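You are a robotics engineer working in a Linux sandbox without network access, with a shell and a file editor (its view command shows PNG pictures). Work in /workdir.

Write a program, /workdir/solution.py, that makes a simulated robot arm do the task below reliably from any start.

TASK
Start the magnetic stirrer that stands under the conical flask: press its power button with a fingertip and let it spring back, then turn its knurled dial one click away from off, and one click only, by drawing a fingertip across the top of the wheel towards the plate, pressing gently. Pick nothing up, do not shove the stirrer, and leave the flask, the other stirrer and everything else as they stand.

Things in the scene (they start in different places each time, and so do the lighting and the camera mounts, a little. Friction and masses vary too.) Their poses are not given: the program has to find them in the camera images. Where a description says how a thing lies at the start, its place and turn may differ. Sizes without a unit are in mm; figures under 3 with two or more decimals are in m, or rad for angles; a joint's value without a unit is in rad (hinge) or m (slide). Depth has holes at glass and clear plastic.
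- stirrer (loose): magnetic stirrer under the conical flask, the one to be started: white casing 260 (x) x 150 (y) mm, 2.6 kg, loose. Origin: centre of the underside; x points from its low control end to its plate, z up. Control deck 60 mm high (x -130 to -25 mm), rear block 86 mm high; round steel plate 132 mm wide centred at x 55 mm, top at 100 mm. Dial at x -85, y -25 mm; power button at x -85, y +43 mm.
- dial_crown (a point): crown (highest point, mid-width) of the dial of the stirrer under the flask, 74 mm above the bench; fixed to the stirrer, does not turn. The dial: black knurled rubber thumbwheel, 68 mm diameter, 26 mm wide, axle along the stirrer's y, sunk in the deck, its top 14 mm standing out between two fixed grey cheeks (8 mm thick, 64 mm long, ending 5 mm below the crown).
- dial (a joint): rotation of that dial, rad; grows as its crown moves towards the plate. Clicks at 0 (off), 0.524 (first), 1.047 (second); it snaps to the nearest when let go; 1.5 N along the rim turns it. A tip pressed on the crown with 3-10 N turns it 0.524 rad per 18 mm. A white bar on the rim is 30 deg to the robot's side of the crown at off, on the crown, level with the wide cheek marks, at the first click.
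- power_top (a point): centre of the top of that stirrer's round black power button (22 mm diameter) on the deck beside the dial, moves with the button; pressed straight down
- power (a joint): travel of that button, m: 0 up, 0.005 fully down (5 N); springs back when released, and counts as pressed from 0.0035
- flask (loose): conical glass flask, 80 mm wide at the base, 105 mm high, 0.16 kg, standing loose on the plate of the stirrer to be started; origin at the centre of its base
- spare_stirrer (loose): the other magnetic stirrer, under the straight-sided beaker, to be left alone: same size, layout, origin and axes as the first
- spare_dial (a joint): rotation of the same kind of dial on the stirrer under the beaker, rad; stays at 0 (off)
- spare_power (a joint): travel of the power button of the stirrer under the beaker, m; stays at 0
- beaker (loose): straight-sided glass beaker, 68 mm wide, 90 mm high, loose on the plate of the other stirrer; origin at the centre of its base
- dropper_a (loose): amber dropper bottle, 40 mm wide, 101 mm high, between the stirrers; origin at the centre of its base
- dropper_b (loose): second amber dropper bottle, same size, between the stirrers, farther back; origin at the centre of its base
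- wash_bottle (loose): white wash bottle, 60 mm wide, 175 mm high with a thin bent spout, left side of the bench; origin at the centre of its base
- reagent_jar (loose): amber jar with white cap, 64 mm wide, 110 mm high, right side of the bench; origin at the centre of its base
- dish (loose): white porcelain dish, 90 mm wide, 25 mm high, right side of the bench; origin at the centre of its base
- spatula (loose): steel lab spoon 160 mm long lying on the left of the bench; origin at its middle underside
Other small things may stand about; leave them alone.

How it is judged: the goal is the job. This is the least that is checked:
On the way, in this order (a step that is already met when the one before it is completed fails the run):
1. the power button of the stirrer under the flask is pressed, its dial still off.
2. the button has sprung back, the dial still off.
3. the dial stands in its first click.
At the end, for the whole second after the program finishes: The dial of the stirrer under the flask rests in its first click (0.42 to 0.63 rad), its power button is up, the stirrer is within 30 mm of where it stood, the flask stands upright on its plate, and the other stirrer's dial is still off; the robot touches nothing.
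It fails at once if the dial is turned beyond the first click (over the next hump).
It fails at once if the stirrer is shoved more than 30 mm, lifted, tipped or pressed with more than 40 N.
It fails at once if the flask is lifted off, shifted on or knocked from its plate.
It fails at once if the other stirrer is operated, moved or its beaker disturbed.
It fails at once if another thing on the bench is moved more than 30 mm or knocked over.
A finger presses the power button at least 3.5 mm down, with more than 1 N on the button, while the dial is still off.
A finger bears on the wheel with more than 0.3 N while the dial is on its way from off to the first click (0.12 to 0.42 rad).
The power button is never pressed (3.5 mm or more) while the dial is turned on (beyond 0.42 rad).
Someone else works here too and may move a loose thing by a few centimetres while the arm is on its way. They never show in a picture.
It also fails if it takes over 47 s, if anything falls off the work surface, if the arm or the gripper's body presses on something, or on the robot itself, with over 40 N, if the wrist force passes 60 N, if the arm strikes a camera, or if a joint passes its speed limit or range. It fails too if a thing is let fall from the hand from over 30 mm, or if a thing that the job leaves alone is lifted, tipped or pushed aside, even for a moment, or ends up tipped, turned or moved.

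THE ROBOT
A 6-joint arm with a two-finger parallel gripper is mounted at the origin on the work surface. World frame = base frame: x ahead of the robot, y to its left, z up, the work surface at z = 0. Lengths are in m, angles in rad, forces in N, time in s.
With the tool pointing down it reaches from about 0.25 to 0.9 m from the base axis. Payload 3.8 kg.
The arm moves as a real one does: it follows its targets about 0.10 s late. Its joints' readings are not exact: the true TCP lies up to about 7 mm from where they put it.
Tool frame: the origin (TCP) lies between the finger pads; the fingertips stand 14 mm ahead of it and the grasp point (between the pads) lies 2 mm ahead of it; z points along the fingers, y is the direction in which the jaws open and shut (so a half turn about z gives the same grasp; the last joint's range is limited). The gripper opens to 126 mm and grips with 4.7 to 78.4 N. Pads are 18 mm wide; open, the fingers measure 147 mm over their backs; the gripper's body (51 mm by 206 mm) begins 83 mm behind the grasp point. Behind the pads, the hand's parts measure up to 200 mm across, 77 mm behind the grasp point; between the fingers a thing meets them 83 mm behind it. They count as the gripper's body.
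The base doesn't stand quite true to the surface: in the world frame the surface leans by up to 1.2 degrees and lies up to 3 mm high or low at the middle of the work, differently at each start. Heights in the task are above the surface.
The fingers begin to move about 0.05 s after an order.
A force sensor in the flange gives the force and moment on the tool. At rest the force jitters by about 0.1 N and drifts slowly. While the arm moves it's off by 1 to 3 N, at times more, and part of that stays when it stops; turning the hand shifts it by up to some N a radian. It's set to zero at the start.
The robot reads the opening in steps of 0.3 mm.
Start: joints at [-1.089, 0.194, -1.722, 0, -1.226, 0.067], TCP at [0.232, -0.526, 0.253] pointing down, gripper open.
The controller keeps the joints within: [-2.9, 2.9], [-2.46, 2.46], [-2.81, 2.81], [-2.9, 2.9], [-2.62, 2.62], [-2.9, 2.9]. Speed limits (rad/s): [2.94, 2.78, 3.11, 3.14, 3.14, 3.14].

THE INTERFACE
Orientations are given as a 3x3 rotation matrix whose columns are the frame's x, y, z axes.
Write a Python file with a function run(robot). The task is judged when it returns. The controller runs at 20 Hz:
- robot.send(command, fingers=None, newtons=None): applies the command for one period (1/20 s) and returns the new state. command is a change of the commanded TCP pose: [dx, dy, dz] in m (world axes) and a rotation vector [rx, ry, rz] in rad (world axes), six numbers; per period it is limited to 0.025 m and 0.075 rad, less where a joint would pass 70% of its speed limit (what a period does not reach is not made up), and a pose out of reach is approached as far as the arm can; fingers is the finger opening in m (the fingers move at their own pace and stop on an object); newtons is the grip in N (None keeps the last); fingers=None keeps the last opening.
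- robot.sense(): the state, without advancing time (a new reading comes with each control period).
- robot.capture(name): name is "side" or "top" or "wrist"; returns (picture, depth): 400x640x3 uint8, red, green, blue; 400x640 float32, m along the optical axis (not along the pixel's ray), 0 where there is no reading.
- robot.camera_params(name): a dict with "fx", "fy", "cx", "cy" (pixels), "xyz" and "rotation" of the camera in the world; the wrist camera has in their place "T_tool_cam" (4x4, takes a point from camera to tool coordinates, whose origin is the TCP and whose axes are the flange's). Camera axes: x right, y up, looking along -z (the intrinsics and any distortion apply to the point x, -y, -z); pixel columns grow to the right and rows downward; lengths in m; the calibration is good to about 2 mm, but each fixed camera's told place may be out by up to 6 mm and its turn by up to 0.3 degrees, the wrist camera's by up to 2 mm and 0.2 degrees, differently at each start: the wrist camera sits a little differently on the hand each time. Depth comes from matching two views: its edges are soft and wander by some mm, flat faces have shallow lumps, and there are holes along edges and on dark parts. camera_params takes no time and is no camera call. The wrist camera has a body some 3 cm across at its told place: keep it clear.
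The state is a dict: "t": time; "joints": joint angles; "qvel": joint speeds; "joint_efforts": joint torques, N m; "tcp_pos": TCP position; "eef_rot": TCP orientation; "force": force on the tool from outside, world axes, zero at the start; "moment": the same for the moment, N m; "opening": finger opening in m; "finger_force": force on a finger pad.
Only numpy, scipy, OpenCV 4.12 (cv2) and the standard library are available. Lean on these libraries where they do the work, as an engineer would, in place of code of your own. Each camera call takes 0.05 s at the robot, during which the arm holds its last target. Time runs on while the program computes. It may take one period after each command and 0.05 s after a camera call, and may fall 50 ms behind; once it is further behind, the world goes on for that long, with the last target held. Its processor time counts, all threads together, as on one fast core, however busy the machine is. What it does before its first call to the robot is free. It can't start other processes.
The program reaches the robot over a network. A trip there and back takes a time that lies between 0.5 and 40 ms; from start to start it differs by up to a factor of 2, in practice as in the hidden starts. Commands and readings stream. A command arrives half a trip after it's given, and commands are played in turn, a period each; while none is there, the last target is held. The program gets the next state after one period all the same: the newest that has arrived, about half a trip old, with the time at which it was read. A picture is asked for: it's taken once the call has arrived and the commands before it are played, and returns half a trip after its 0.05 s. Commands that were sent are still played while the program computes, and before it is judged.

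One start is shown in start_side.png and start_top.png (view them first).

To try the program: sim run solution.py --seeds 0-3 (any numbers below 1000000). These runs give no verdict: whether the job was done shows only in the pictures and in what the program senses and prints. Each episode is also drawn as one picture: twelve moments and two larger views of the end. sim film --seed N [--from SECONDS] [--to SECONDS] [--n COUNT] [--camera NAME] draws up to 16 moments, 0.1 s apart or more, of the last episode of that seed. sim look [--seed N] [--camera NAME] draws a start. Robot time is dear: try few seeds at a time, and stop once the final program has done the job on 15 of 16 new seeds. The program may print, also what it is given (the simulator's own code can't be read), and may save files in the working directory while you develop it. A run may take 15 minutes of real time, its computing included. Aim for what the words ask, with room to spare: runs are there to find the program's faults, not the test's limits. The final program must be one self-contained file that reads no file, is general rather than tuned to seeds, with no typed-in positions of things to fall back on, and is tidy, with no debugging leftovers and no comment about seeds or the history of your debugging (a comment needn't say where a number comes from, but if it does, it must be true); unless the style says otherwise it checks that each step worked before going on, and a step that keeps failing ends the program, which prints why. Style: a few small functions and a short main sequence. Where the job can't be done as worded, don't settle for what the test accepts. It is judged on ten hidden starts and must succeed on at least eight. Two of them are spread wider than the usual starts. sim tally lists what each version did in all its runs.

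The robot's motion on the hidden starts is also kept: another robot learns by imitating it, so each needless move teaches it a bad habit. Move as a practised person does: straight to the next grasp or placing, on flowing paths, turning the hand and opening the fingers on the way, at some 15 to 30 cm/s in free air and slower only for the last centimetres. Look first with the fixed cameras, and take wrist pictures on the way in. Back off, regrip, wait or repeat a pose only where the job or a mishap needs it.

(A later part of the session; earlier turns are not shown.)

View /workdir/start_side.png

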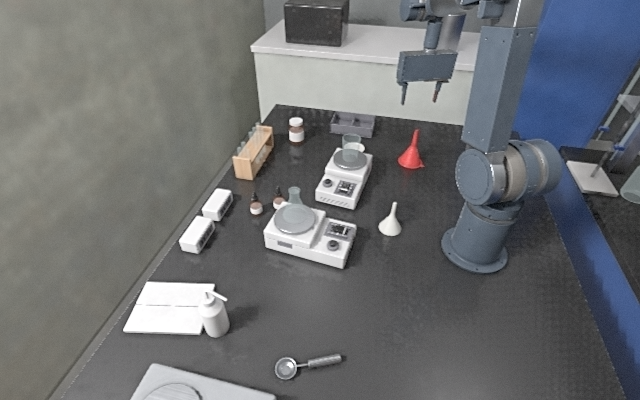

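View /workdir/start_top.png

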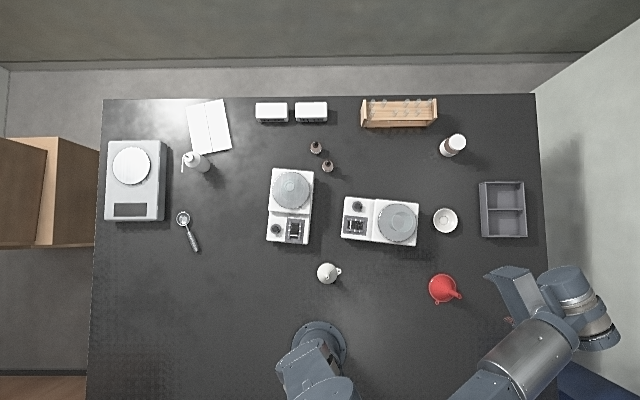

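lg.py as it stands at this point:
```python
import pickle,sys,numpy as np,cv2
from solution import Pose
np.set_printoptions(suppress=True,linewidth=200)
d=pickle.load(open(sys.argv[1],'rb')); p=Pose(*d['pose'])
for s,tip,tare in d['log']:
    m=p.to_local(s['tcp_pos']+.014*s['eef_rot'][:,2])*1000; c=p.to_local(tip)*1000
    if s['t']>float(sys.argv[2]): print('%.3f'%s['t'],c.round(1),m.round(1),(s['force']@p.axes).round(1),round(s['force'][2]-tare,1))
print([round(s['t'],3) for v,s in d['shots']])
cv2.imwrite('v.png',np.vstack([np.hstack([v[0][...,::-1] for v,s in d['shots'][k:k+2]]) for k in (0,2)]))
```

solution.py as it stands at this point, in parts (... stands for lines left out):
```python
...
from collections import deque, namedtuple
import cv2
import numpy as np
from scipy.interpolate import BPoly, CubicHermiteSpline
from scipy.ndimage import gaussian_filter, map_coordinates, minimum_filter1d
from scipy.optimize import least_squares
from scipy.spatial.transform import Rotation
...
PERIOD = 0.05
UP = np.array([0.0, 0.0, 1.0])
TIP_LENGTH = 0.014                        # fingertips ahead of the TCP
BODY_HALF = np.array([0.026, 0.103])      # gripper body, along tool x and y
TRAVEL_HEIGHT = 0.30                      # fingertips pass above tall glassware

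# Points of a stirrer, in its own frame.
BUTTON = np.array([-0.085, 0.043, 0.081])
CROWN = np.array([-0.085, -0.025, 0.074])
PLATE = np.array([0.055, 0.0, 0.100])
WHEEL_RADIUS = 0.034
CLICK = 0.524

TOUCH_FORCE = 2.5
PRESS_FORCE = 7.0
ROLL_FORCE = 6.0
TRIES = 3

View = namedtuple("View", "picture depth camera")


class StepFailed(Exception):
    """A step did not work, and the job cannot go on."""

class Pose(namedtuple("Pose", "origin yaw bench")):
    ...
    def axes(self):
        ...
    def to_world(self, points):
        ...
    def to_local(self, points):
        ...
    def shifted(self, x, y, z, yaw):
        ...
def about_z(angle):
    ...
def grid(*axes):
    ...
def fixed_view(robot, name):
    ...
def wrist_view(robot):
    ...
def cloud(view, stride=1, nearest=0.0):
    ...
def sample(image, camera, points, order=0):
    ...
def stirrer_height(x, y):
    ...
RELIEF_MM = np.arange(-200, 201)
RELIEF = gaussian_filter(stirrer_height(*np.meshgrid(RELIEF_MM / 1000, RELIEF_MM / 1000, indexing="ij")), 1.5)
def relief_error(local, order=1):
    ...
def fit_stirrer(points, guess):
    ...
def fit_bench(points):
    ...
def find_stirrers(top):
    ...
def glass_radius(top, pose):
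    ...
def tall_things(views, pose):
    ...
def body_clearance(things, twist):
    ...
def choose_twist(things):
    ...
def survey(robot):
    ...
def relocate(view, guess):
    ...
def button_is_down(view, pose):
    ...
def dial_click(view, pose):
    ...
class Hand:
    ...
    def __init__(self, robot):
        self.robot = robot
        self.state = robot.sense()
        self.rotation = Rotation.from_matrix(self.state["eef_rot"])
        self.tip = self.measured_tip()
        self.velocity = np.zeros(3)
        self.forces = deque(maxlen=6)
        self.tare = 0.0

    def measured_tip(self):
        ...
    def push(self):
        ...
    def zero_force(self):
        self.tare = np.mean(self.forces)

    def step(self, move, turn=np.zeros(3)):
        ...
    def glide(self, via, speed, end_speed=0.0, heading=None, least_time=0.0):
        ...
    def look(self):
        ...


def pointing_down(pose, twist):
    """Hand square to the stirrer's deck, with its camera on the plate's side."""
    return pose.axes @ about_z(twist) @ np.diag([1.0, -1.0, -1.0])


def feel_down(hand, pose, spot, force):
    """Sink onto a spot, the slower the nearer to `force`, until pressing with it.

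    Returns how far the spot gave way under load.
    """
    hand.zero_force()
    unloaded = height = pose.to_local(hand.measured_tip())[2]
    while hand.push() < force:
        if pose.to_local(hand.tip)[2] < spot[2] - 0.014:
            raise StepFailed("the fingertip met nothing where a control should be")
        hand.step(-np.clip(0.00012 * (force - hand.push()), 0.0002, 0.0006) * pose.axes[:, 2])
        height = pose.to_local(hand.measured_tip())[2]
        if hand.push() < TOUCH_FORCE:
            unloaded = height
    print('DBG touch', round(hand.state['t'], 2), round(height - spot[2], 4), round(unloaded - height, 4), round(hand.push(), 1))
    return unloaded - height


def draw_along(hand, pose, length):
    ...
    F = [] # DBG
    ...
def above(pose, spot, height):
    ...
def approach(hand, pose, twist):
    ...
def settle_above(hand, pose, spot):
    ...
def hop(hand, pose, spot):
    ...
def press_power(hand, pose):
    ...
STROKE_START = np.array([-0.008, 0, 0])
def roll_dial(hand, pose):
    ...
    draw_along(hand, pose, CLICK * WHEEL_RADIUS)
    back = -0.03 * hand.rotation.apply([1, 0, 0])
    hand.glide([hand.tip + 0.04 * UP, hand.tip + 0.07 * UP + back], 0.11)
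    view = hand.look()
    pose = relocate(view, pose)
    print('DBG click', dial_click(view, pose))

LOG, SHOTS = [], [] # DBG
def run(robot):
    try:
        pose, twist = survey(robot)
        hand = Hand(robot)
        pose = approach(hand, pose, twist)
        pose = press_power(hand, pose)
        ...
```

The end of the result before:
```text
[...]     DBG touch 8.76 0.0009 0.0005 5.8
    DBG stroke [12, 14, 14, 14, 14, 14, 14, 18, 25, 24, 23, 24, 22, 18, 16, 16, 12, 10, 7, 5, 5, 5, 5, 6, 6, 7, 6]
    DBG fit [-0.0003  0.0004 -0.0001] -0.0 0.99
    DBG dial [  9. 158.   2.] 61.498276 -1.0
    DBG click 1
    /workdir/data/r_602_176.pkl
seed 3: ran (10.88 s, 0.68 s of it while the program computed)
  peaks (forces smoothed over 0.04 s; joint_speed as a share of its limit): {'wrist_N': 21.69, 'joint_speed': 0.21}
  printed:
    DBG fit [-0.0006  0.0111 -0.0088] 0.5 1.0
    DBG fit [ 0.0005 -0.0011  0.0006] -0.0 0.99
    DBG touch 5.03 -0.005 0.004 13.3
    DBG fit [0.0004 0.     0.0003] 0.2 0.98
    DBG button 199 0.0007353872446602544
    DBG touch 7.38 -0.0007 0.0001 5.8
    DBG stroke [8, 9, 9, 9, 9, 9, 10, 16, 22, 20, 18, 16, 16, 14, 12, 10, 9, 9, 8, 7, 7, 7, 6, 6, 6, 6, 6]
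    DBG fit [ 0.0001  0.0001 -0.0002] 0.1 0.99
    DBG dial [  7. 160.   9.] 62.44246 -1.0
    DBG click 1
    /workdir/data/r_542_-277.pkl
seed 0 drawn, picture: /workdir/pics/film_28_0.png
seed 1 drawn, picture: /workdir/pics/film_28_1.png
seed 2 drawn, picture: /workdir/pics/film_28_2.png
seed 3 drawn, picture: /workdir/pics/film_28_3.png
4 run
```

```bash
cd /workdir; python3 lg.py data/r_602_176.pkl 5.3; python3 lg.py data/r_594_-140.pkl 7.4 | head -45
```

```text
5.342 [-86.8  42.9 107.5] [-87.2  42.  110.9] [-0.7  1.3 -0.2] -0.2
5.392 [-86.6  42.9 104.6] [-86.8  42.2 109.8] [-0.9  1.9  0.2] 0.2
5.442 [-86.4  42.9 101.8] [-85.9  42.6 108.3] [-0.6  2.   0.8] 0.9
5.492 [-86.2  42.9  99. ] [-85.4  42.8 106.1] [-0.5  1.8  0.5] 0.6
5.542 [-86.1  42.9  96.4] [-85.2  42.9 103.4] [-1.1  1.5  0.7] 0.7
5.592 [-86.   42.9  93.9] [-85.3  42.7 100.3] [-0.8  2.4  0.2] 0.3
5.642 [-85.9  42.9  91.6] [-85.5  42.6  97.2] [-0.1  2.1  0.1] 0.1
5.692 [-85.8  42.9  89.5] [-85.7  42.5  94.5] [ 0.2  1.7 -0.1] -0.1
5.742 [-85.7  42.9  87.7] [-85.7  42.4  92. ] [0.3 1.1 0.4] 0.4
5.792 [-85.7  42.9  86.1] [-85.7  42.4  89.9] [-0.1  1.9 -0.1] -0.1
5.842 [-85.7  42.9  85. ] [-85.6  42.4  88.1] [-0.3  1.5  0.6] 0.6
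5.892 [-85.7  42.9  84.4] [-85.5  42.4  86.8] [-0.   1.1  0.3] 0.2
5.942 [-85.7  42.9  83.8] [-85.6  42.4  85.7] [-0.6  1.6  0.1] -0.0
5.992 [-85.7  42.9  83.2] [-85.6  42.4  85. ] [-0.4  1.6  0.2] 0.1
6.042 [-85.7  42.9  82.6] [-85.6  42.7  84.6] [-0.3  2.2  0.2] 0.1
6.092 [-85.7  42.9  82. ] [-85.5  42.8  84.2] [-0.5  1.8  0.2] 0.0
6.142 [-85.7  42.9  81.4] [-85.4  42.9  83.7] [-0.3  1.6  0.2] 0.0
6.192 [-85.7  42.9  80.8] [-85.4  42.9  83.2] [-0.3  1.6  0.4] 0.2
6.242 [-85.7  42.9  80.2] [-85.4  42.9  82.6] [-0.1  1.3  0.2] 0.0
6.292 [-85.7  42.9  79.6] [-85.4  42.9  81.9] [-0.1  1.4  1.9] 1.7
6.342 [-85.7  42.9  79. ] [-85.4  42.8  81.3] [-0.3  1.7  2. ] 1.8
6.392 [-85.7  42.9  78.4] [-85.4  42.8  80.8] [-0.7  1.7  2.1] 1.9
6.442 [-85.7  42.9  77.8] [-85.4  42.9  80.1] [-0.8  2.2  3.2] 3.0
6.492 [-85.7  42.9  77.3] [-85.4  42.8  79.5] [-1.3  2.1  3.5] 3.3
6.542 [-85.7  42.9  76.8] [-85.4  42.8  79. ] [-0.9  2.2  3.8] 3.6
6.592 [-85.7  42.9  76.4] [-85.4  42.8  78.4] [-1.5  2.6  4.1] 3.9
6.642 [-85.7  42.9  76. ] [-85.4  42.8  78. ] [-1.8  2.8  4.4] 4.2
6.692 [-85.7  42.9  75.7] [-85.4  42.8  77.6] [-1.7  2.9  4.4] 4.2
6.742 [-85.7  42.9  75.4] [-85.4  42.8  77.2] [-1.3  3.2  4.8] 4.6
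6.792 [-85.7  42.9  75.1] [-85.4  42.8  77. ] [-2.7  3.6 11.7] 11.5
6.842 [-85.7  42.9  76.1] [-85.4  42.8  77. ] [-3.2  3.7 15. ] 14.8
6.892 [-85.7  42.8  78.4] [-85.4  42.8  77. ] [-2.9  3.5 15. ] 14.9
6.942 [-85.8  42.3  81.8] [-85.4  42.8  77. ] [-3.2  3.7 14.9] 14.7
6.992 [-85.9  41.1  86.1] [-85.4  42.8  77. ] [-2.5  3.5 12. ] 11.8
7.042 [-86.2  38.8  91. ] [-85.7  42.6  78.2] [3.5 4.2 3.4] 3.3
7.092 [-86.6  35.2  95.8] [-87.   41.6  80.9] [1.2 3.4 1. ] 0.9
7.142 [-87.2  30.3 100.2] [-88.5  39.2  85.5] [ 0.9  2.2 -0.5] -0.7
7.192 [-87.9  24.4 103.9] [-88.2  36.   91.7] [ 0.3  2.4 -0.2] -0.4
7.242 [-88.7  17.8 106.7] [-87.4  31.4  98. ] [0.4 1.8 1. ] 0.9
7.292 [-89.6  10.8 108.6] [-87.1  25.4 103.6] [-0.3  1.4  1.5] 1.3
7.342 [-90.5   3.6 109.5] [-87.5  18.2 107.6] [-1.5  2.3  0.4] 0.2
7.392 [-91.4  -3.4 109.5] [-88.3  10.4 110.1] [-0.8  1.8  0.3] 0.1
7.442 [-92.2 -10.  108.5] [-89.4   2.5 111.2] [-0.1  0.7  0.8] 0.6
7.492 [-92.9 -15.8 106.5] [-91.   -5.3 111. ] [0.5 1.5 0.8] 0.6
7.542 [-93.5 -20.5 103.6] [-93.1 -12.8 109.7] [-0.2  1.4  0.5] 0.3
7.592 [-93.9 -23.5 100. ] [-94.8 -19.  107.4] [-0.   0.5  1.5] 1.3
7.642 [-94.1 -24.8  96.5] [-94.8 -23.4 104.7] [-0.1  0.6  0.1] -0.1
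7.692 [-94.1 -25.1  94. ] [-94.2 -26.  102.7] [-0.5  0.5 -0.1] -0.3
7.858 [-93.8 -25.   91.3] [-93.7 -27.3  96.9] [-1.1  1.2  0.4] 0.2
7.908 [-93.5 -25.   88.6] [-93.2 -27.1  95.7] [-0.8  1.   0.7] 0.5
7.958 [-93.3 -25.   85.9] [-92.4 -26.9  93.7] [-0.6  1.3  1. ] 0.8
8.008 [-93.1 -25.   83.4] [-91.7 -26.6  91.1] [-0.1  1.5  1.1] 0.9
8.058 [-93.  -25.   81.1] [-91.3 -26.5  88.1] [-0.2  2.   1.2] 1.0
8.108 [-93.  -25.   79.3] [-91.5 -26.6  85.1] [0.8 1.5 1.2] 1.0
8.158 [-93. -25.  78.] [-92.1 -26.6  82.2] [-0.2  1.4  0.2] 0.0
8.208 [-93.  -25.   77.6] [-92.6 -26.7  79.9] [-0.5  1.5 -0.5] -1.4
8.258 [-93.  -25.   77.1] [-92.9 -26.8  78.5] [-0.3  1.6 -0.6] -1.5
8.308 [-93.  -25.   76.7] [-92.9 -26.8  77.9] [-0.4  1.8 -0.4] -1.3
8.358 [-93.  -25.   76.2] [-92.6 -26.7  77.7] [-0.5  1.5 -0.1] -1.0
8.408 [-93.  -25.   75.8] [-92.3 -26.6  77.7] [0.2 1.4 0.4] -0.5
8.458 [-93.  -25.   75.4] [-92.1 -26.5  77.5] [0.5 1.4 0. ] -0.9
8.508 [-93. -25.  75.] [-91.9 -26.5  77.3] [-0.1  1.2 -0.1] -1.0
8.558 [-93.  -25.   74.6] [-91.8 -26.4  77. ] [-0.   1.2 -0.1] -1.0
8.608 [-93.  -25.   74.2] [-91.8 -26.4  76.6] [ 0.1  1.1 -0.3] -1.2
8.658 [-93.  -25.   73.7] [-92.1 -26.5  75.9] [0.2 1.  0. ] -0.9
8.708 [-93.  -25.   73.3] [-92.4 -26.4  75.3] [-0.   1.2 -0.4] -1.3
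8.758 [-93.  -25.   72.9] [-92.6 -26.2  74.9] [-0.2 -1.4  6.7] 5.8
8.808 [-93.  -25.   72.9] [-92.6 -26.1  74.7] [-0.4 -4.3 13. ] 12.0
8.858 [-93. -25.  73.] [-92.5 -26.1  74.6] [-0.9 -4.2 14.9] 13.9
8.908 [-92.9 -25.   73.2] [-92.5 -26.1  74.6] [-0.9 -4.1 14.6] 13.7
8.958 [-92.6 -25.   73.4] [-92.5 -26.1  74.6] [-0.9 -4.  14.8] 13.8
9.008 [-92.2 -25.   73.6] [-92.5 -26.   74.6] [-0.9 -4.1 14.7] 13.7
9.058 [-91.7 -25.   73.8] [-92.5 -26.1  74.6] [-0.9 -4.2 14.7] 13.7
9.108 [-91. -25.  74.] [-92.6 -26.1  74.6] [-1.  -4.2 14.7] 13.7
9.158 [-90.2 -25.   74.2] [-92.5 -26.1  74.5] [-1.1 -4.6 18.8] 17.8
9.208 [-89.3 -25.   74.4] [-92.5 -26.1  74.3] [-3.5 -5.3 26.3] 25.2
9.258 [-88.4 -25.   74.7] [-92.  -25.9  74.3] [-3.1 -8.9 25.1] 24.0
9.308 [-87.4 -25.   74.9] [-91.1 -25.6  74.4] [ -3.  -14.5  24.6] 23.4
9.358 [-86.3 -25.   75.2] [-90.2 -25.4  74.5] [ -2.  -19.8  25.2] 24.0
9.408 [-85.2 -25.   75.4] [-89.7 -25.   74.6] [ -4.3 -10.5  22.8] 21.7
9.458 [-84.1 -25.   75.7] [-88.5 -24.6  74.7] [ -2.5 -10.3  19.2] 18.1
9.508 [-83.  -25.   75.9] [-87.5 -24.3  74.7] [ -2.  -16.4  17.1] 16.0
9.558 [-81.9 -25.   76.2] [-87.  -24.1  74.7] [ -2.9 -13.3  17.2] 16.1
9.608 [-80.8 -25.   76.4] [-85.9 -23.6  74.8] [-2.2 -9.1 13.5] 12.5
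9.658 [-79.8 -25.   76.6] [-84.7 -23.1  74.9] [-0.7 -8.3 10.6] 9.6
9.708 [-78.8 -25.   76.7] [-83.4 -22.8  75. ] [-0.4 -5.8  8.2] 7.1
9.758 [-78.  -25.   76.7] [-82.4 -22.7  75. ] [-0.4 -5.3  6.5] 5.5
9.808 [-77.2 -25.   76.7] [-81.5 -22.7  75.1] [-0.3 -4.8  5.8] 4.8
9.858 [-76.5 -25.   76.7] [-80.6 -22.7  75.1] [ 0.3 -5.1  6.2] 5.2
9.908 [-75.9 -25.   76.6] [-79.8 -22.7  75. ] [ 0.3 -5.8  6.5] 5.5
9.958 [-75.5 -25.   76.6] [-79.1 -22.7  75. ] [ 0.2 -5.8  6.7] 5.7
10.008 [-75.3 -25.   76.6] [-78.5 -22.7  75. ] [ 0.1 -5.3  7.4] 6.4
10.058 [-75.2 -25.   76.6] [-78.1 -22.7  75. ] [ 0.4 -5.4  7.7] 6.7
10.108 [-75.2 -25.   76.6] [-77.8 -22.6  75. ] [ 0.3 -5.3  7. ] 6.0
10.158 [-75.2 -25.   77.7] [-77.7 -22.6  75. ] [ 0.5 -5.   6.5] 5.5
10.208 [-75.2 -24.9  80.5] [-77.9 -22.6  75. ] [ 1.1 -2.5  4.5] 3.5
10.258 [-75.4 -24.9  84.8] [-78.4 -22.8  75.3] [0.8 1.4 0.5] -0.4
10.308 [-76.  -24.8  90.3] [-80.2 -23.4  76. ] [ 0.2  1.1 -1.7] -2.6
10.358 [-77.1 -24.7  96.8] [-81.4 -23.9  79. ] [-0.2  0.6 -1.3] -2.3
10.408 [-78.8 -24.6 103.8] [-81.5 -24.2  84.7] [-0.4  1.1 -1.3] -2.2
10.458 [-81.2 -24.5 111.1] [-81.3 -24.3  92.6] [-0.1  1.5 -0.3] -1.2
10.508 [-84.3 -24.4 118.3] [-81.4 -24.2 101.6] [0.5 2.1 0. ] -0.9
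10.558 [-87.9 -24.3 125. ] [-82.4 -24.4 110.9] [ 0.   1.4 -0.9] -1.8
10.608 [-91.8 -24.2 131.1] [-83.4 -24.7 120.3] [ 0.4  1.  -0.8] -1.7
10.658 [-95.6 -24.1 136.4] [-84.2 -24.9 129.4] [ 1.5  2.2 -0.5] -1.4
10.708 [-99.2 -24.  140.7] [-86.4 -25.2 136.9] [1.6 2.6 0.8] -0.1
10.758 [-102.1  -23.9  143.9] [-90.1 -25.4 142.5] [0.5 1.9 0.3] -0.6
10.808 [-104.   -23.9  145.9] [-94.7 -25.5 146.1] [-0.2  1.4  0.5] -0.4
10.858 [-104.7  -23.9  146.6] [-98.8 -25.5 148.3] [-1.   1.2  1.2] 0.3
[4.217, 5.292, 7.742, 10.908]
7.450 [-93.  -25.   74.3] [-93.3 -25.9  76. ] [4.5 5.3 0.4] 0.3
7.500 [-93.  -25.   74.1] [-93.1 -25.7  75.7] [4.4 5.6 0.6] 0.6
7.550 [-93.  -25.   73.8] [-92.9 -25.6  75.3] [4.2 5.4 0.2] 0.1
7.600 [-93.  -25.   73.5] [-92.8 -25.5  75.1] [4.6 5.5 0.2] 0.2
7.650 [-93.  -25.   73.3] [-92.8 -25.5  74.8] [4.4 5.1 0.2] 0.2
7.700 [-93. -25.  73.] [-92.7 -25.5  74.6] [4.5 5.  0.3] 0.2
7.750 [-93.  -25.   72.7] [-92.8 -25.5  74.3] [4.5 5.1 0.7] 0.6
7.800 [-93.  -25.   72.5] [-93.1 -25.7  74. ] [4.4 5.2 1.1] 1.0
7.850 [-93.  -25.   72.3] [-93.1 -25.8  73.9] [4.5 6.  3.5] 3.4
7.900 [-93.  -25.   72.2] [-93.1 -25.8  73.8] [4.2 6.1 5.6] 5.6
7.950 [-93.  -25.   72.2] [-93.  -25.8  73.7] [4.  6.2 6.5] 6.4
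8.000 [-92.9 -25.   72.2] [-93.1 -25.8  73.7] [4.  6.5 6.8] 6.8
8.050 [-92.6 -25.   72.2] [-93.1 -25.8  73.7] [4.  6.5 6.7] 6.6
8.100 [-92.2 -25.   72.3] [-93.1 -25.8  73.7] [3.8 6.3 6.8] 6.7
8.150 [-91.7 -25.   72.3] [-93.  -25.8  73.7] [3.5 5.8 6.8] 6.7
8.200 [-91.  -25.   72.3] [-92.7 -25.6  73.7] [4.  4.5 6.3] 6.2
8.250 [-90.2 -25.   72.3] [-92.3 -25.6  73.7] [ 3.4  3.2 10.7] 10.6
8.300 [-89.3 -25.   72.4] [-92.2 -25.6  73.5] [ 2.4  2.4 16.9] 16.8
8.350 [-88.4 -25.   72.7] [-91.8 -25.5  73.4] [ 1.8  0.1 20.7] 20.6
8.400 [-87.4 -25.   72.9] [-91.1 -25.4  73.4] [ 2.1 -0.  19.1] 19.0
8.450 [-86.3 -25.   73.2] [-90.2 -25.5  73.6] [ 2.6  1.  15.8] 15.7
8.500 [-85.2 -25.   73.4] [-89.2 -25.5  73.6] [ 2.5  1.4 15.2] 15.1
8.550 [-84.1 -25.   73.6] [-88.  -25.6  73.6] [ 2.5  2.4 14.4] 14.3
8.600 [-83.  -25.   73.9] [-86.9 -25.6  73.7] [ 2.8  3.3 12.9] 12.8
8.650 [-81.9 -25.   74. ] [-85.7 -25.6  73.7] [ 3.   3.4 12.2] 12.1
8.700 [-80.8 -25.   74.2] [-84.5 -25.7  73.7] [ 3.5  3.8 11.2] 11.1
8.750 [-79.8 -25.   74.3] [-83.3 -25.7  73.7] [ 4.5  4.2 10.9] 10.8
8.800 [-78.8 -25.   74.4] [-82.1 -25.7  73.7] [ 4.6  5.1 10.1] 10.1
8.850 [-78.  -25.   74.5] [-81.  -25.7  73.8] [ 4.8  5.4 10.3] 10.2
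8.900 [-77.2 -25.   74.6] [-80.  -25.7  73.7] [4.6 6.2 9.9] 9.8
8.950 [-76.5 -25.   74.7] [-79.1 -25.8  73.8] [4.8 6.9 9.4] 9.4
9.000 [-75.9 -25.   74.8] [-78.2 -25.8  73.8] [5.1 6.3 9. ] 8.9
9.050 [-75.5 -25.   74.9] [-77.7 -25.8  73.8] [5.1 4.9 7.5] 7.4
9.100 [-75.3 -25.   74.9] [-77.1 -25.7  73.8] [4.5 4.8 6.8] 6.7
9.150 [-75.2 -25.   74.9] [-76.7 -25.7  73.8] [4.7 4.5 7. ] 7.0
9.200 [-75.2 -25.   75. ] [-76.5 -25.7  73.8] [4.7 4.6 6.9] 6.8
9.250 [-75.2 -25.   76. ] [-76.5 -25.7  73.8] [4.9 4.3 6.5] 6.4
9.300 [-75.3 -24.9  78.8] [-76.5 -25.6  73.9] [5.4 3.2 4.8] 4.7
9.350 [-75.6 -24.9  83.2] [-76.9 -25.   74. ] [5.  3.8 1. ] 0.9
9.400 [-76.3 -24.8  88.7] [-78.3 -23.   74.6] [ 4.4  6.  -2. ] -2.0
9.450 [-77.5 -24.7  95.2] [-79.1 -21.8  77.2] [ 4.5  6.  -1.6] -1.7
9.500 [-79.3 -24.6 102.3] [-79.3 -21.5  82.7] [ 4.5  5.5 -2. ] -2.0
9.550 [-81.9 -24.5 109.5] [-79.  -21.9  90.5] [ 5.7  5.6 -0.4] -0.5
9.600 [-85.1 -24.4 116.7] [-79.2 -22.5  99.6] [5.5 6.3 0.2] 0.2
9.650 [-88.8 -24.3 123.4] [-80.5 -23.2 109.1] [5.2 4.5 0.1] -0.0
```

```bash
cd /workdir; python3 - <<'E'
s=open('solution.py').read()
s=s.replace("deque(maxlen=6)","deque(maxlen=10)").replace("np.mean(self.forces)","np.median(self.forces)")
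a=s.index("def feel_down"); b=s.index("LOG, SHOTS =")
s=s[:a]+'''def curve_to(pose, spot, slope, *heights):
    """Control points at some heights on the line that comes down to a spot along `slope`."""
    return [pose.to_world(spot - height * slope) for height in heights]


def land(hand, pose, spot, slope, force):
    """Come down onto a spot along `slope`, the slower the nearer to `force`, until pressing with it.

    Returns how far the spot gave way under load.
    """
    hand.glide(curve_to(pose, spot, slope, 0.010, 0.003), 0.05, end_speed=0.015, least_time=0.3)
    hand.zero_force()
    unloaded = height = pose.to_local(hand.measured_tip())[2]
    while hand.push() < force:
        if pose.to_local(hand.tip)[2] < spot[2] - 0.014:
            raise StepFailed("the fingertip met nothing where a control should be")
        hand.step(np.clip(0.0001 * (force - hand.push()), 0.0002, 0.0006) * pose.axes @ slope)
        height = pose.to_local(hand.measured_tip())[2]
        if hand.push() < TOUCH_FORCE:
            unloaded = height
    print('DBG touch', round(hand.state['t'], 2), (pose.to_local(hand.measured_tip()) - spot).round(4), round(unloaded - height, 4), round(hand.push(), 1))
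    return unloaded - height


def draw_along(hand, pose, length):
    """Draw the fingertip towards the plate at a steady push; contact is stiff and late, so the gain is low."""
    F = [] # DBG
    shares = np.sin(np.linspace(0.2, 0.9, 24) * np.pi)
    for advance in length * shares / shares.sum():
        rise = 0.00003 * np.clip(hand.push() - ROLL_FORCE, -5, 10)
        hand.step(pose.axes @ [advance, 0, rise])
        F.append(round(hand.push())) # DBG
    print('DBG stroke', F, (pose.to_local(hand.measured_tip()) - CROWN).round(4))


def hop(hand, pose, spot, slope):
    """Lift off and arch over to the line that comes down to a spot."""
    hand.glide([hand.tip + 0.04 * UP, *curve_to(pose, spot, slope, 0.035, 0.016)], 0.11, end_speed=0.05)


# ---------------------------------------------------------------- the job

def approach(hand, pose, twist):
    """Arch over the bench and come down above the button, correcting the stirrer's pose on the way."""
    gate = pose.to_world(BUTTON + 0.14 * UP)
    crest = pose.origin[2] + TRAVEL_HEIGHT + 0.02
    lift, drop = np.append(hand.tip[:2], crest), np.append(gate[:2], crest)
    hand.glide([lift, (lift + drop) / 2, drop, gate], 0.24, end_speed=0.12, heading=pointing_down(pose, twist))
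    pose = relocate(hand.look(), pose)
    hand.glide([hand.tip - 0.03 * UP, *curve_to(pose, BUTTON, -UP, 0.06, 0.03)], 0.13,
               end_speed=0.05, heading=pointing_down(pose, twist))
    return relocate(hand.look(), pose)


def press_power(hand, pose):
    """Press the button home and leave it for the dial, seeing on the way that it has sprung back."""
    for _ in range(TRIES):
        pressed = land(hand, pose, BUTTON, -UP, PRESS_FORCE) > 0.0012
        hop(hand, pose, *((LANDING, LANDING_SLOPE) if pressed else (BUTTON, -UP)))
        view = hand.look()
        pose = relocate(view, pose)
        if button_is_down(view, pose):
            raise StepFailed("the power button has not sprung back")
        if pressed:
            return pose
    raise StepFailed("the power button does not give way")


def roll_dial(hand, pose):
    """Roll the wheel one click and withdraw; stroke again only if it is seen to be still off."""
    for attempt in range(TRIES):
        if attempt:
            hand.glide(curve_to(pose, LANDING, LANDING_SLOPE, 0.03, 0.016), 0.11, end_speed=0.05)
        land(hand, pose, LANDING, LANDING_SLOPE, TOUCH_FORCE)
        draw_along(hand, pose, CLICK * WHEEL_RADIUS)
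        out_of_view = hand.tip + 0.07 * UP - hand.rotation.apply([0.03, 0, 0])
        hand.glide([hand.tip + 0.04 * UP, out_of_view], 0.11)
        view = hand.look()
        pose = relocate(view, pose)
        click = dial_click(view, pose)
        print('DBG click', click)
        if click == 1:
            return
        if click != 0:
            raise StepFailed("the dial's white bar is not seen at off or at the first click")
    raise StepFailed("the dial stays off")


'''+s[b:]
s=s.replace("CLICK = 0.524\n",'''CLICK = 0.524

# The fingertip lands on the wheel already moving towards the plate: joints that reverse
# under load stick, and drive it into the rubber.
LANDING = CROWN - [0.009, 0.0, 0.0]
LANDING_SLOPE = np.array([1.5, 0.0, -1.0])
''')
open('solution.py','w').write(s)
E
sim run solution.py --seeds 0-3
```

```text
seed 0: ran (12.92 s, 0.71 s of it while the program computed)
  peaks (forces smoothed over 0.04 s; joint_speed as a share of its limit): {'wrist_N': 12.52, 'joint_speed': 0.31}
  printed:
    DBG fit [-0.0091 -0.0075 -0.0031] 1.2 1.0
    DBG fit [ 0.0008  0.0001 -0.0002] 0.1 0.99
    DBG touch 6.9 [ 0.0003 -0.     -0.0061] 0.0036 7.9
    DBG fit [ 0.0005 -0.0002  0.    ] -0.0 0.98
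    DBG button 231 -0.0002482425061316046
    DBG touch 9.62 [ 0.0042 -0.0003 -0.0011] 0.0002 4.9
    DBG stroke [8, 9, 9, 8, 7, 7, 6, 6, 6, 7, 7, 7, 6, 7, 7, 7, 6, 5, 5, 4, 5, 5, 4, 4] [ 0.0134  0.     -0.0014]
    DBG fit [-0.0008  0.      0.0004] 0.3 0.99
    DBG dial [ 10. 162.   9.] 58.35884 1.0
    DBG click 1
    /workdir/data/r_474_145.pkl
seed 1: ran (11.72 s, 0.71 s of it while the program computed)
  peaks (forces smoothed over 0.04 s; joint_speed as a share of its limit): {'wrist_N': 11.27, 'joint_speed': 0.21}
  printed:
    DBG fit [-0.0024 -0.0009 -0.0031] 0.3 0.99
    DBG fit [-0.0003 -0.0014  0.0018] -0.2 0.99
    DBG touch 5.67 [-0.0001 -0.0009 -0.0047] 0.0042 8.9
    DBG fit [ 0.0006 -0.0002  0.0006] -0.0 0.97
    DBG button 233 0.00037272533818408227
    DBG touch 8.32 [ 0.0019 -0.0008 -0.0002] 0.0002 3.0
    DBG stroke [6, 7, 8, 8, 8, 8, 8, 8, 8, 9, 8, 8, 6, 3, 2, 1, 3, 6, 6, 5, 5, 5, 4, 4] [ 0.0114 -0.0021 -0.0004]
    DBG fit [ 0.      0.0003 -0.0003] 0.2 0.99
    DBG dial [ -4. 144.  55.] 79.44367 1.0
    DBG click 1
    /workdir/data/r_594_-140.pkl
seed 2: ran (12.27 s, 0.57 s of it while the program computed)
  peaks (forces smoothed over 0.04 s; joint_speed as a share of its limit): {'wrist_N': 14.08, 'joint_speed': 0.27}
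  printed:
    DBG fit [-0.0129  0.0028 -0.0092] -0.3 1.0
    DBG fit [0.0012 0.     0.0006] -0.2 0.99
    DBG touch 6.72 [ 0.0003 -0.0001 -0.004 ] 0.0029 10.0
    DBG fit [0.0003 0.     0.0002] 0.5 0.98
    DBG button 227 0.0001034788814116977
    DBG touch 8.97 [ 0.001  -0.0007  0.0008] 0.0002 4.2
    DBG stroke [7, 8, 8, 7, 6, 7, 7, 7, 7, 6, 5, 5, 6, 6, 6, 7, 7, 6, 6, 6, 6, 5, 5, 5] [ 0.0128 -0.0001  0.0007]
    DBG fit [ 0.      0.0003 -0.0003] -0.1 0.99
    DBG dial [  8. 159.   3.] 61.103294 -1.0
    DBG click 1
    /workdir/data/r_601_176.pkl
seed 3: ran (10.87 s, 0.72 s of it while the program computed)
  peaks (forces smoothed over 0.04 s; joint_speed as a share of its limit): {'wrist_N': 13.87, 'joint_speed': 0.21}
  printed:
    DBG fit [-0.0006  0.0111 -0.0088] 0.5 1.0
    DBG fit [ 0.0005 -0.0011  0.0006] -0.0 0.99
    DBG touch 4.97 [ 0.0005  0.0003 -0.0049] 0.0036 9.5
    DBG fit [ 0.0006 -0.0003  0.0003] 0.0 0.98
    DBG button 227 0.0006061112358778098
    DBG touch 7.46 [ 0.0018  0.0001 -0.0007] 0.0002 5.3
    DBG stroke [7, 8, 9, 8, 8, 8, 8, 7, 7, 7, 7, 6, 6, 4, 4, 5, 6, 6, 6, 5, 4, 3, 3, 3] [ 0.0124 -0.0009 -0.0009]
    DBG fit [-0.0006  0.0006 -0.0001] 0.4 0.99
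    DBG dial [  6. 160.  12.] 63.599815 1.0
    DBG click 1
    /workdir/data/r_542_-278.pkl
seed 0 drawn, picture: /workdir/pics/film_32_0.png
seed 1 drawn, picture: /workdir/pics/film_32_1.png
seed 2 drawn, picture: /workdir/pics/film_32_2.png
seed 3 drawn, picture: /workdir/pics/film_32_3.png
4 run
```

```bash
cd /workdir; python3 lg.py data/r_474_145.pkl 7.9 | head -66; python3 lg.py data/r_594_-140.pkl 6.7 | head -66
```

```text
8.067 [-115.9  -24.9   88.4] [-119.4  -26.4   91.4] [-3.5 -2.   0. ] -0.3
8.117 [-113.3  -24.9   86.7] [-118.4  -26.7   90.3] [-3.6 -1.9  0.7] 0.3
8.167 [-110.8  -24.9   85.1] [-116.6  -27.    88.7] [-3.8 -2.7  0.4] 0.0
8.217 [-108.4  -25.    83.5] [-114.1  -27.1   86.9] [-3.8 -2.4  0.5] 0.2
8.267 [-106.1  -25.    82. ] [-111.2  -26.9   85.2] [-2.9 -2.  -0.1] -0.4
8.317 [-104.   -25.    80.6] [-108.3  -26.6   83.7] [-2.9 -2.4  0.4] 0.0
8.367 [-102.1  -25.    79.4] [-105.6  -26.3   82.2] [-2.4 -3.  -0.2] -0.5
8.417 [-100.6  -25.    78.4] [-103.3  -26.1   80.9] [-3.1 -2.3  0.3] -0.0
8.467 [-99.3 -25.   77.6] [-101.3  -26.    79.7] [-2.9 -2.5  0. ] -0.3
8.517 [-98.5 -25.   77. ] [-99.7 -26.   78.8] [-3.1 -2.  -0.1] -0.5
8.567 [-98.1 -25.   76.7] [-98.5 -26.   78.1] [-2.5 -1.9 -0.3] -0.5
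8.617 [-97.6 -25.   76.4] [-97.7 -25.9  77.6] [-2.4 -2.8 -0.2] -0.4
8.667 [-97.2 -25.   76.1] [-97.2 -25.8  77.4] [-2.8 -2.6 -0.3] -0.5
8.717 [-96.7 -25.   75.8] [-96.8 -25.6  77.3] [-2.8 -2.3  0.4] 0.2
8.767 [-96.4 -25.   75.6] [-96.5 -25.5  77.1] [-2.6 -1.9 -0.2] -0.4
8.817 [-96.  -25.   75.3] [-96.1 -25.4  77. ] [-3.3 -2.  -0.4] -0.5
8.867 [-95.5 -25.   75. ] [-95.7 -25.2  76.8] [-3.2 -2.2 -0.2] -0.4
8.917 [-95.1 -25.   74.7] [-95.3 -25.2  76.5] [-3.1 -2.3  0.3] 0.1
8.967 [-94.7 -25.   74.5] [-94.8 -25.2  76.2] [-3.  -2.8  0.5] 0.3
9.017 [-94.4 -25.   74.3] [-94.4 -25.2  75.9] [-3.  -2.5  0.3] 0.2
9.067 [-94. -25.  74.] [-94.  -25.3  75.6] [-3.  -2.9 -0. ] -0.2
9.117 [-93.6 -25.   73.8] [-93.6 -25.3  75.3] [-2.9 -2.8  0. ] -0.1
9.167 [-93.2 -25.   73.5] [-93.3 -25.3  75.1] [-2.9 -2.3  0.1] -0.0
9.217 [-92.9 -25.   73.2] [-92.9 -25.3  74.8] [-2.8 -2.8  0.2] -0.0
9.267 [-92.5 -25.   73. ] [-92.5 -25.3  74.6] [-2.7 -2.   0.5] 0.4
9.317 [-92.2 -25.   72.8] [-92.1 -25.3  74.3] [-2.9 -2.2  0.1] -0.1
9.367 [-91.8 -25.   72.5] [-91.7 -25.3  74. ] [-2.6 -1.9  0.1] -0.1
9.417 [-91.4 -25.   72.3] [-91.4 -25.3  73.8] [-2.8 -2.2  0.1] -0.1
9.467 [-91. -25.  72.] [-91.  -25.3  73.6] [-2.7 -2.4  0.2] -0.0
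9.517 [-90.6 -25.   71.7] [-90.6 -25.4  73.3] [-2.9 -2.3 -0.2] -0.4
9.567 [-90.2 -25.   71.5] [-90.2 -25.3  73.1] [-2.8 -2.2  0.3] 0.1
9.617 [-89.8 -25.   71.2] [-89.8 -25.3  72.9] [-3.  -2.8  5.1] 4.9
9.667 [-89.3 -25.   71.2] [-89.3 -25.3  72.8] [-3.5 -4.5  8.4] 8.2
9.717 [-88.6 -25.   71.3] [-88.9 -25.2  72.8] [-3.9 -5.3  9.2] 9.0
9.767 [-88.  -25.   71.3] [-88.4 -25.2  72.8] [-4.3 -5.5  9.6] 9.4
9.817 [-87.2 -25.   71.4] [-87.7 -25.2  72.8] [-4.  -5.1  8.6] 8.4
9.867 [-86.4 -25.   71.5] [-87.  -25.2  72.8] [-4.5 -5.1  7.6] 7.4
9.917 [-85.6 -25.   71.6] [-86.3 -25.2  72.8] [-4.7 -4.7  7.1] 6.9
9.967 [-84.7 -25.   71.6] [-85.5 -25.2  72.8] [-5.2 -5.3  6.2] 6.0
10.017 [-83.8 -25.   71.6] [-84.7 -25.2  72.8] [-5.3 -5.1  6.2] 6.0
10.067 [-82.8 -25.   71.6] [-83.8 -25.2  72.8] [-4.8 -4.8  6.5] 6.3
10.117 [-81.9 -25.   71.6] [-82.8 -25.1  72.9] [-4.  -4.7  6.8] 6.6
10.167 [-80.9 -25.   71.6] [-81.8 -25.1  72.9] [-4.5 -5.1  7. ] 6.9
10.217 [-80.  -25.   71.6] [-80.8 -25.1  72.9] [-3.9 -6.   7. ] 6.8
10.267 [-79.1 -25.   71.7] [-79.9 -25.   72.9] [-3.3 -6.3  6.7] 6.5
10.317 [-78.2 -25.   71.7] [-78.9 -25.1  72.9] [-2.5 -6.7  6.9] 6.7
10.367 [-77.3 -25.   71.7] [-77.9 -25.   72.9] [-2.4 -6.8  6.8] 6.5
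10.417 [-76.5 -25.   71.7] [-77.  -25.   72.9] [-2.5 -6.3  6.8] 6.5
10.467 [-75.7 -25.   71.7] [-76.1 -25.   72.9] [-2.1 -5.4  5.8] 5.6
10.517 [-75.  -25.   71.7] [-75.2 -25.   72.9] [-2.3 -5.9  5.2] 5.0
10.567 [-74.3 -25.   71.7] [-74.4 -25.   72.9] [-2.3 -6.   4.8] 4.6
10.617 [-73.7 -25.   71.6] [-73.7 -25.   72.8] [-2.2 -5.5  4.6] 4.4
10.667 [-73.1 -25.   71.6] [-73.1 -25.   72.8] [-2.  -5.1  4.8] 4.6
10.717 [-72.7 -25.   71.5] [-72.5 -25.   72.7] [-2.6 -5.2  5. ] 4.8
10.767 [-72.3 -25.   71.5] [-72.  -25.   72.7] [-3.2 -5.3  4.6] 4.4
10.817 [-72.  -25.   71.5] [-71.6 -25.   72.6] [-3.1 -5.3  4.4] 4.2
10.867 [-72.  -25.   72.7] [-71.2 -25.   72.6] [-3.3 -5.1  4.1] 3.9
10.917 [-72.1 -25.   75.7] [-71.  -24.8  72.7] [-3.2 -3.5  1.6] 1.4
10.967 [-72.4 -24.9  80.2] [-70.8 -24.6  73.1] [-2.5 -0.9 -0.4] -0.6
11.017 [-73.1 -24.9  85.8] [-71.5 -26.   74.4] [-2.3 -2.2 -1. ] -1.2
11.067 [-74.3 -24.8  92.3] [-72.2 -27.   78. ] [-2.5 -2.  -1.9] -2.1
11.117 [-76.2 -24.7  99.3] [-72.5 -27.5  83.8] [-2.9 -3.5 -1.4] -1.6
11.167 [-78.8 -24.6 106.5] [-72.8 -27.4  91.2] [-3.9 -2.8 -1.2] -1.4
11.217 [-82.  -24.6 113.6] [-73.8 -26.8  99.4] [-3.7 -2.3 -1.9] -2.1
11.267 [-85.6 -24.5 120.2] [-75.8 -26.2 107.4] [-2.8 -2.5  0.7] 0.5
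11.317 [-89.6 -24.4 126.2] [-78.7 -25.7 114.9] [-2.3 -3.3  0.2] -0.0
6.767 [-116.   -24.9   87.9] [-122.8  -25.3   89. ] [ 4.1  4.7 -0.1] -0.3
6.817 [-113.3  -24.9   86.3] [-121.3  -25.2   88. ] [ 4.3  5.5 -1.1] -1.3
6.867 [-110.8  -24.9   84.8] [-118.7  -25.    87.4] [ 5.   5.4 -0.1] -0.3
6.917 [-108.3  -25.    83.3] [-115.7  -25.3   86.7] [ 3.8  6.2 -0.2] -0.4
6.967 [-106.   -25.    81.9] [-112.4  -25.6   85.9] [4.3 6.  0.9] 0.7
7.017 [-103.9  -25.    80.6] [-109.1  -25.7   84.7] [4.4 5.  0.1] -0.1
7.067 [-102.1  -25.    79.4] [-106.2  -25.7   83.2] [4.4 4.6 0.1] -0.2
7.117 [-100.5  -25.    78.4] [-103.8  -25.6   81.7] [4.5 6.6 0.6] 0.3
7.167 [-99.3 -25.   77.6] [-101.9  -25.5   80.4] [ 4.7  6.1 -0.4] -0.6
7.217 [-98.5 -25.   77. ] [-100.3  -25.4   79.2] [ 4.8  5.5 -0.3] -0.5
7.267 [-98.1 -25.   76.7] [-99.2 -25.4  78.3] [ 4.3  5.  -0.2] -0.1
7.317 [-97.7 -25.   76.5] [-98.4 -25.3  77.7] [4.1 5.3 0.3] 0.4
7.367 [-97.4 -25.   76.3] [-98.  -25.4  77.5] [4.  5.5 0.5] 0.6
7.417 [-97.1 -25.   76.1] [-97.7 -25.5  77.4] [4.  5.4 0.1] 0.2
7.467 [-96.8 -25.   75.8] [-97.4 -25.6  77.3] [4.1 5.2 0.5] 0.6
7.517 [-96.5 -25.   75.6] [-97.2 -25.7  77.2] [4.  5.7 0.4] 0.5
7.567 [-96.2 -25.   75.4] [-96.9 -25.8  77.1] [3.9 5.7 0.2] 0.3
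7.617 [-95.8 -25.   75.2] [-96.6 -25.9  76.9] [ 4.1  5.8 -0.1] -0.0
7.667 [-95.4 -25.   75. ] [-96.3 -25.8  76.7] [4.1 5.  0.1] 0.2
7.717 [-95.1 -25.   74.7] [-96.  -25.9  76.4] [4.5 5.3 0.6] 0.7
7.767 [-94.8 -25.   74.5] [-95.6 -25.8  76.1] [4.4 5.1 0.7] 0.8
7.817 [-94.5 -25.   74.3] [-95.2 -25.8  75.8] [4.3 5.4 0.9] 1.0
7.867 [-94.2 -25.   74.1] [-94.9 -25.7  75.6] [4.4 5.4 0.4] 0.5
7.917 [-93.9 -25.   73.9] [-94.6 -25.8  75.4] [4.  5.3 0.2] 0.4
7.967 [-93.6 -25.   73.7] [-94.3 -25.8  75.2] [4.7 4.8 0.4] 0.5
8.017 [-93.3 -25.   73.5] [-93.9 -25.8  75. ] [4.5 5.2 0.7] 0.8
8.067 [-93.  -25.   73.3] [-93.7 -25.8  74.8] [4.6 5.6 0.2] 0.3
8.117 [-92.6 -25.   73.1] [-93.4 -25.7  74.6] [4.4 5.3 0.6] 0.7
8.167 [-92.3 -25.   72.9] [-93.1 -25.8  74.4] [4.7 5.1 0.4] 0.5
8.217 [-92.  -25.   72.7] [-92.7 -25.8  74.2] [ 4.8  5.5 -0.2] -0.1
8.267 [-91.7 -25.   72.4] [-92.4 -25.8  74. ] [4.3 5.5 0.1] 0.2
8.317 [-91.3 -25.   72.2] [-92.1 -25.8  73.8] [3.4 5.6 2.9] 3.0
8.367 [-90.8 -25.   72.1] [-91.8 -25.9  73.8] [3.  6.5 5.7] 5.8
8.417 [-90.1 -25.   72.1] [-91.3 -25.9  73.7] [3.2 7.4 7. ] 7.1
8.467 [-89.4 -25.   72.1] [-90.8 -25.9  73.7] [2.9 8.2 7.4] 7.6
8.517 [-88.7 -25.   72.2] [-90.2 -25.9  73.7] [2.5 9.3 8.1] 8.3
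8.567 [-87.9 -25.   72.3] [-89.4 -26.   73.7] [2.4 9.7 7.8] 8.0
8.617 [-87.  -25.   72.3] [-88.6 -26.   73.7] [ 2.7 10.4  7.7] 7.9
8.667 [-86.2 -25.   72.4] [-87.8 -26.   73.7] [ 2.3 11.   7.9] 8.1
8.717 [-85.3 -25.   72.4] [-86.9 -26.   73.7] [ 2.5 11.3  7.8] 8.0
8.767 [-84.3 -25.   72.5] [-85.9 -26.   73.7] [ 3.2 11.7  8.1] 8.3
8.817 [-83.4 -25.   72.6] [-84.9 -26.1  73.7] [ 2.9 12.5  8.4] 8.6
8.867 [-82.4 -25.   72.7] [-83.9 -26.2  73.8] [ 3.2 13.1  8.2] 8.5
8.917 [-81.5 -25.   72.7] [-82.9 -26.1  73.7] [ 3.6 14.5  7.6] 7.8
8.967 [-80.6 -25.   72.8] [-81.9 -26.3  73.7] [ 4.3 11.8  5.9] 6.1
9.017 [-79.7 -25.   72.8] [-80.8 -26.6  73.8] [4.8 9.  2.9] 3.0
9.067 [-78.8 -25.   72.7] [-79.7 -26.9  73.9] [5.2 6.8 1.4] 1.6
9.117 [-78.  -25.   72.6] [-78.7 -27.1  74. ] [4.7 5.9 1.2] 1.3
9.167 [-77.2 -25.   72.4] [-77.8 -27.2  73.9] [4.4 7.3 2.7] 2.8
9.217 [-76.4 -25.   72.3] [-77.  -27.3  73.8] [4.7 8.7 5.9] 6.0
9.267 [-75.8 -25.   72.3] [-76.3 -27.2  73.7] [4.5 7.6 5.7] 5.9
9.317 [-75.2 -25.   72.3] [-75.6 -27.2  73.7] [4.4 8.  5. ] 5.1
9.367 [-74.6 -25.   72.3] [-75.  -27.2  73.7] [4.  7.4 5. ] 5.1
9.417 [-74.2 -25.   72.3] [-74.4 -27.2  73.7] [3.9 7.1 4.5] 4.6
9.467 [-73.8 -25.   72.2] [-74.  -27.2  73.7] [3.9 5.9 4.3] 4.4
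9.517 [-73.5 -25.   72.2] [-73.6 -27.1  73.6] [3.7 5.2 4.3] 4.4
9.567 [-73.5 -25.   73.4] [-73.4 -27.1  73.6] [3.8 4.2 4. ] 4.1
9.617 [-73.6 -24.9  76.4] [-73.3 -26.8  73.8] [4.6 4.  1.9] 2.0
9.667 [-74.  -24.9  80.9] [-73.9 -25.9  74. ] [5.  4.5 0.1] 0.2
9.717 [-74.7 -24.8  86.5] [-74.9 -24.3  74.5] [ 4.6  5.3 -1. ] -0.9
9.767 [-75.9 -24.7  93. ] [-75.8 -23.1  77.1] [ 4.4  5.4 -0.6] -0.5
9.817 [-77.8 -24.6 100. ] [-76.1 -22.5  82.3] [ 5.3  4.6 -0.3] -0.3
9.867 [-80.4 -24.5 107.2] [-76.3 -22.4  89.8] [ 5.2  4.7 -0.5] -0.4
9.917 [-83.6 -24.5 114.3] [-76.6 -22.6  98.5] [ 5.1  5.8 -0.7] -0.6
9.967 [-87.3 -24.4 121. ] [-78.2 -23.1 107.6] [ 4.9  5.9 -1.3] -1.2
10.017 [-91.3 -24.3 127. ] [-81.  -23.7 116.1] [ 5.7  6.  -0.2] -0.1
```

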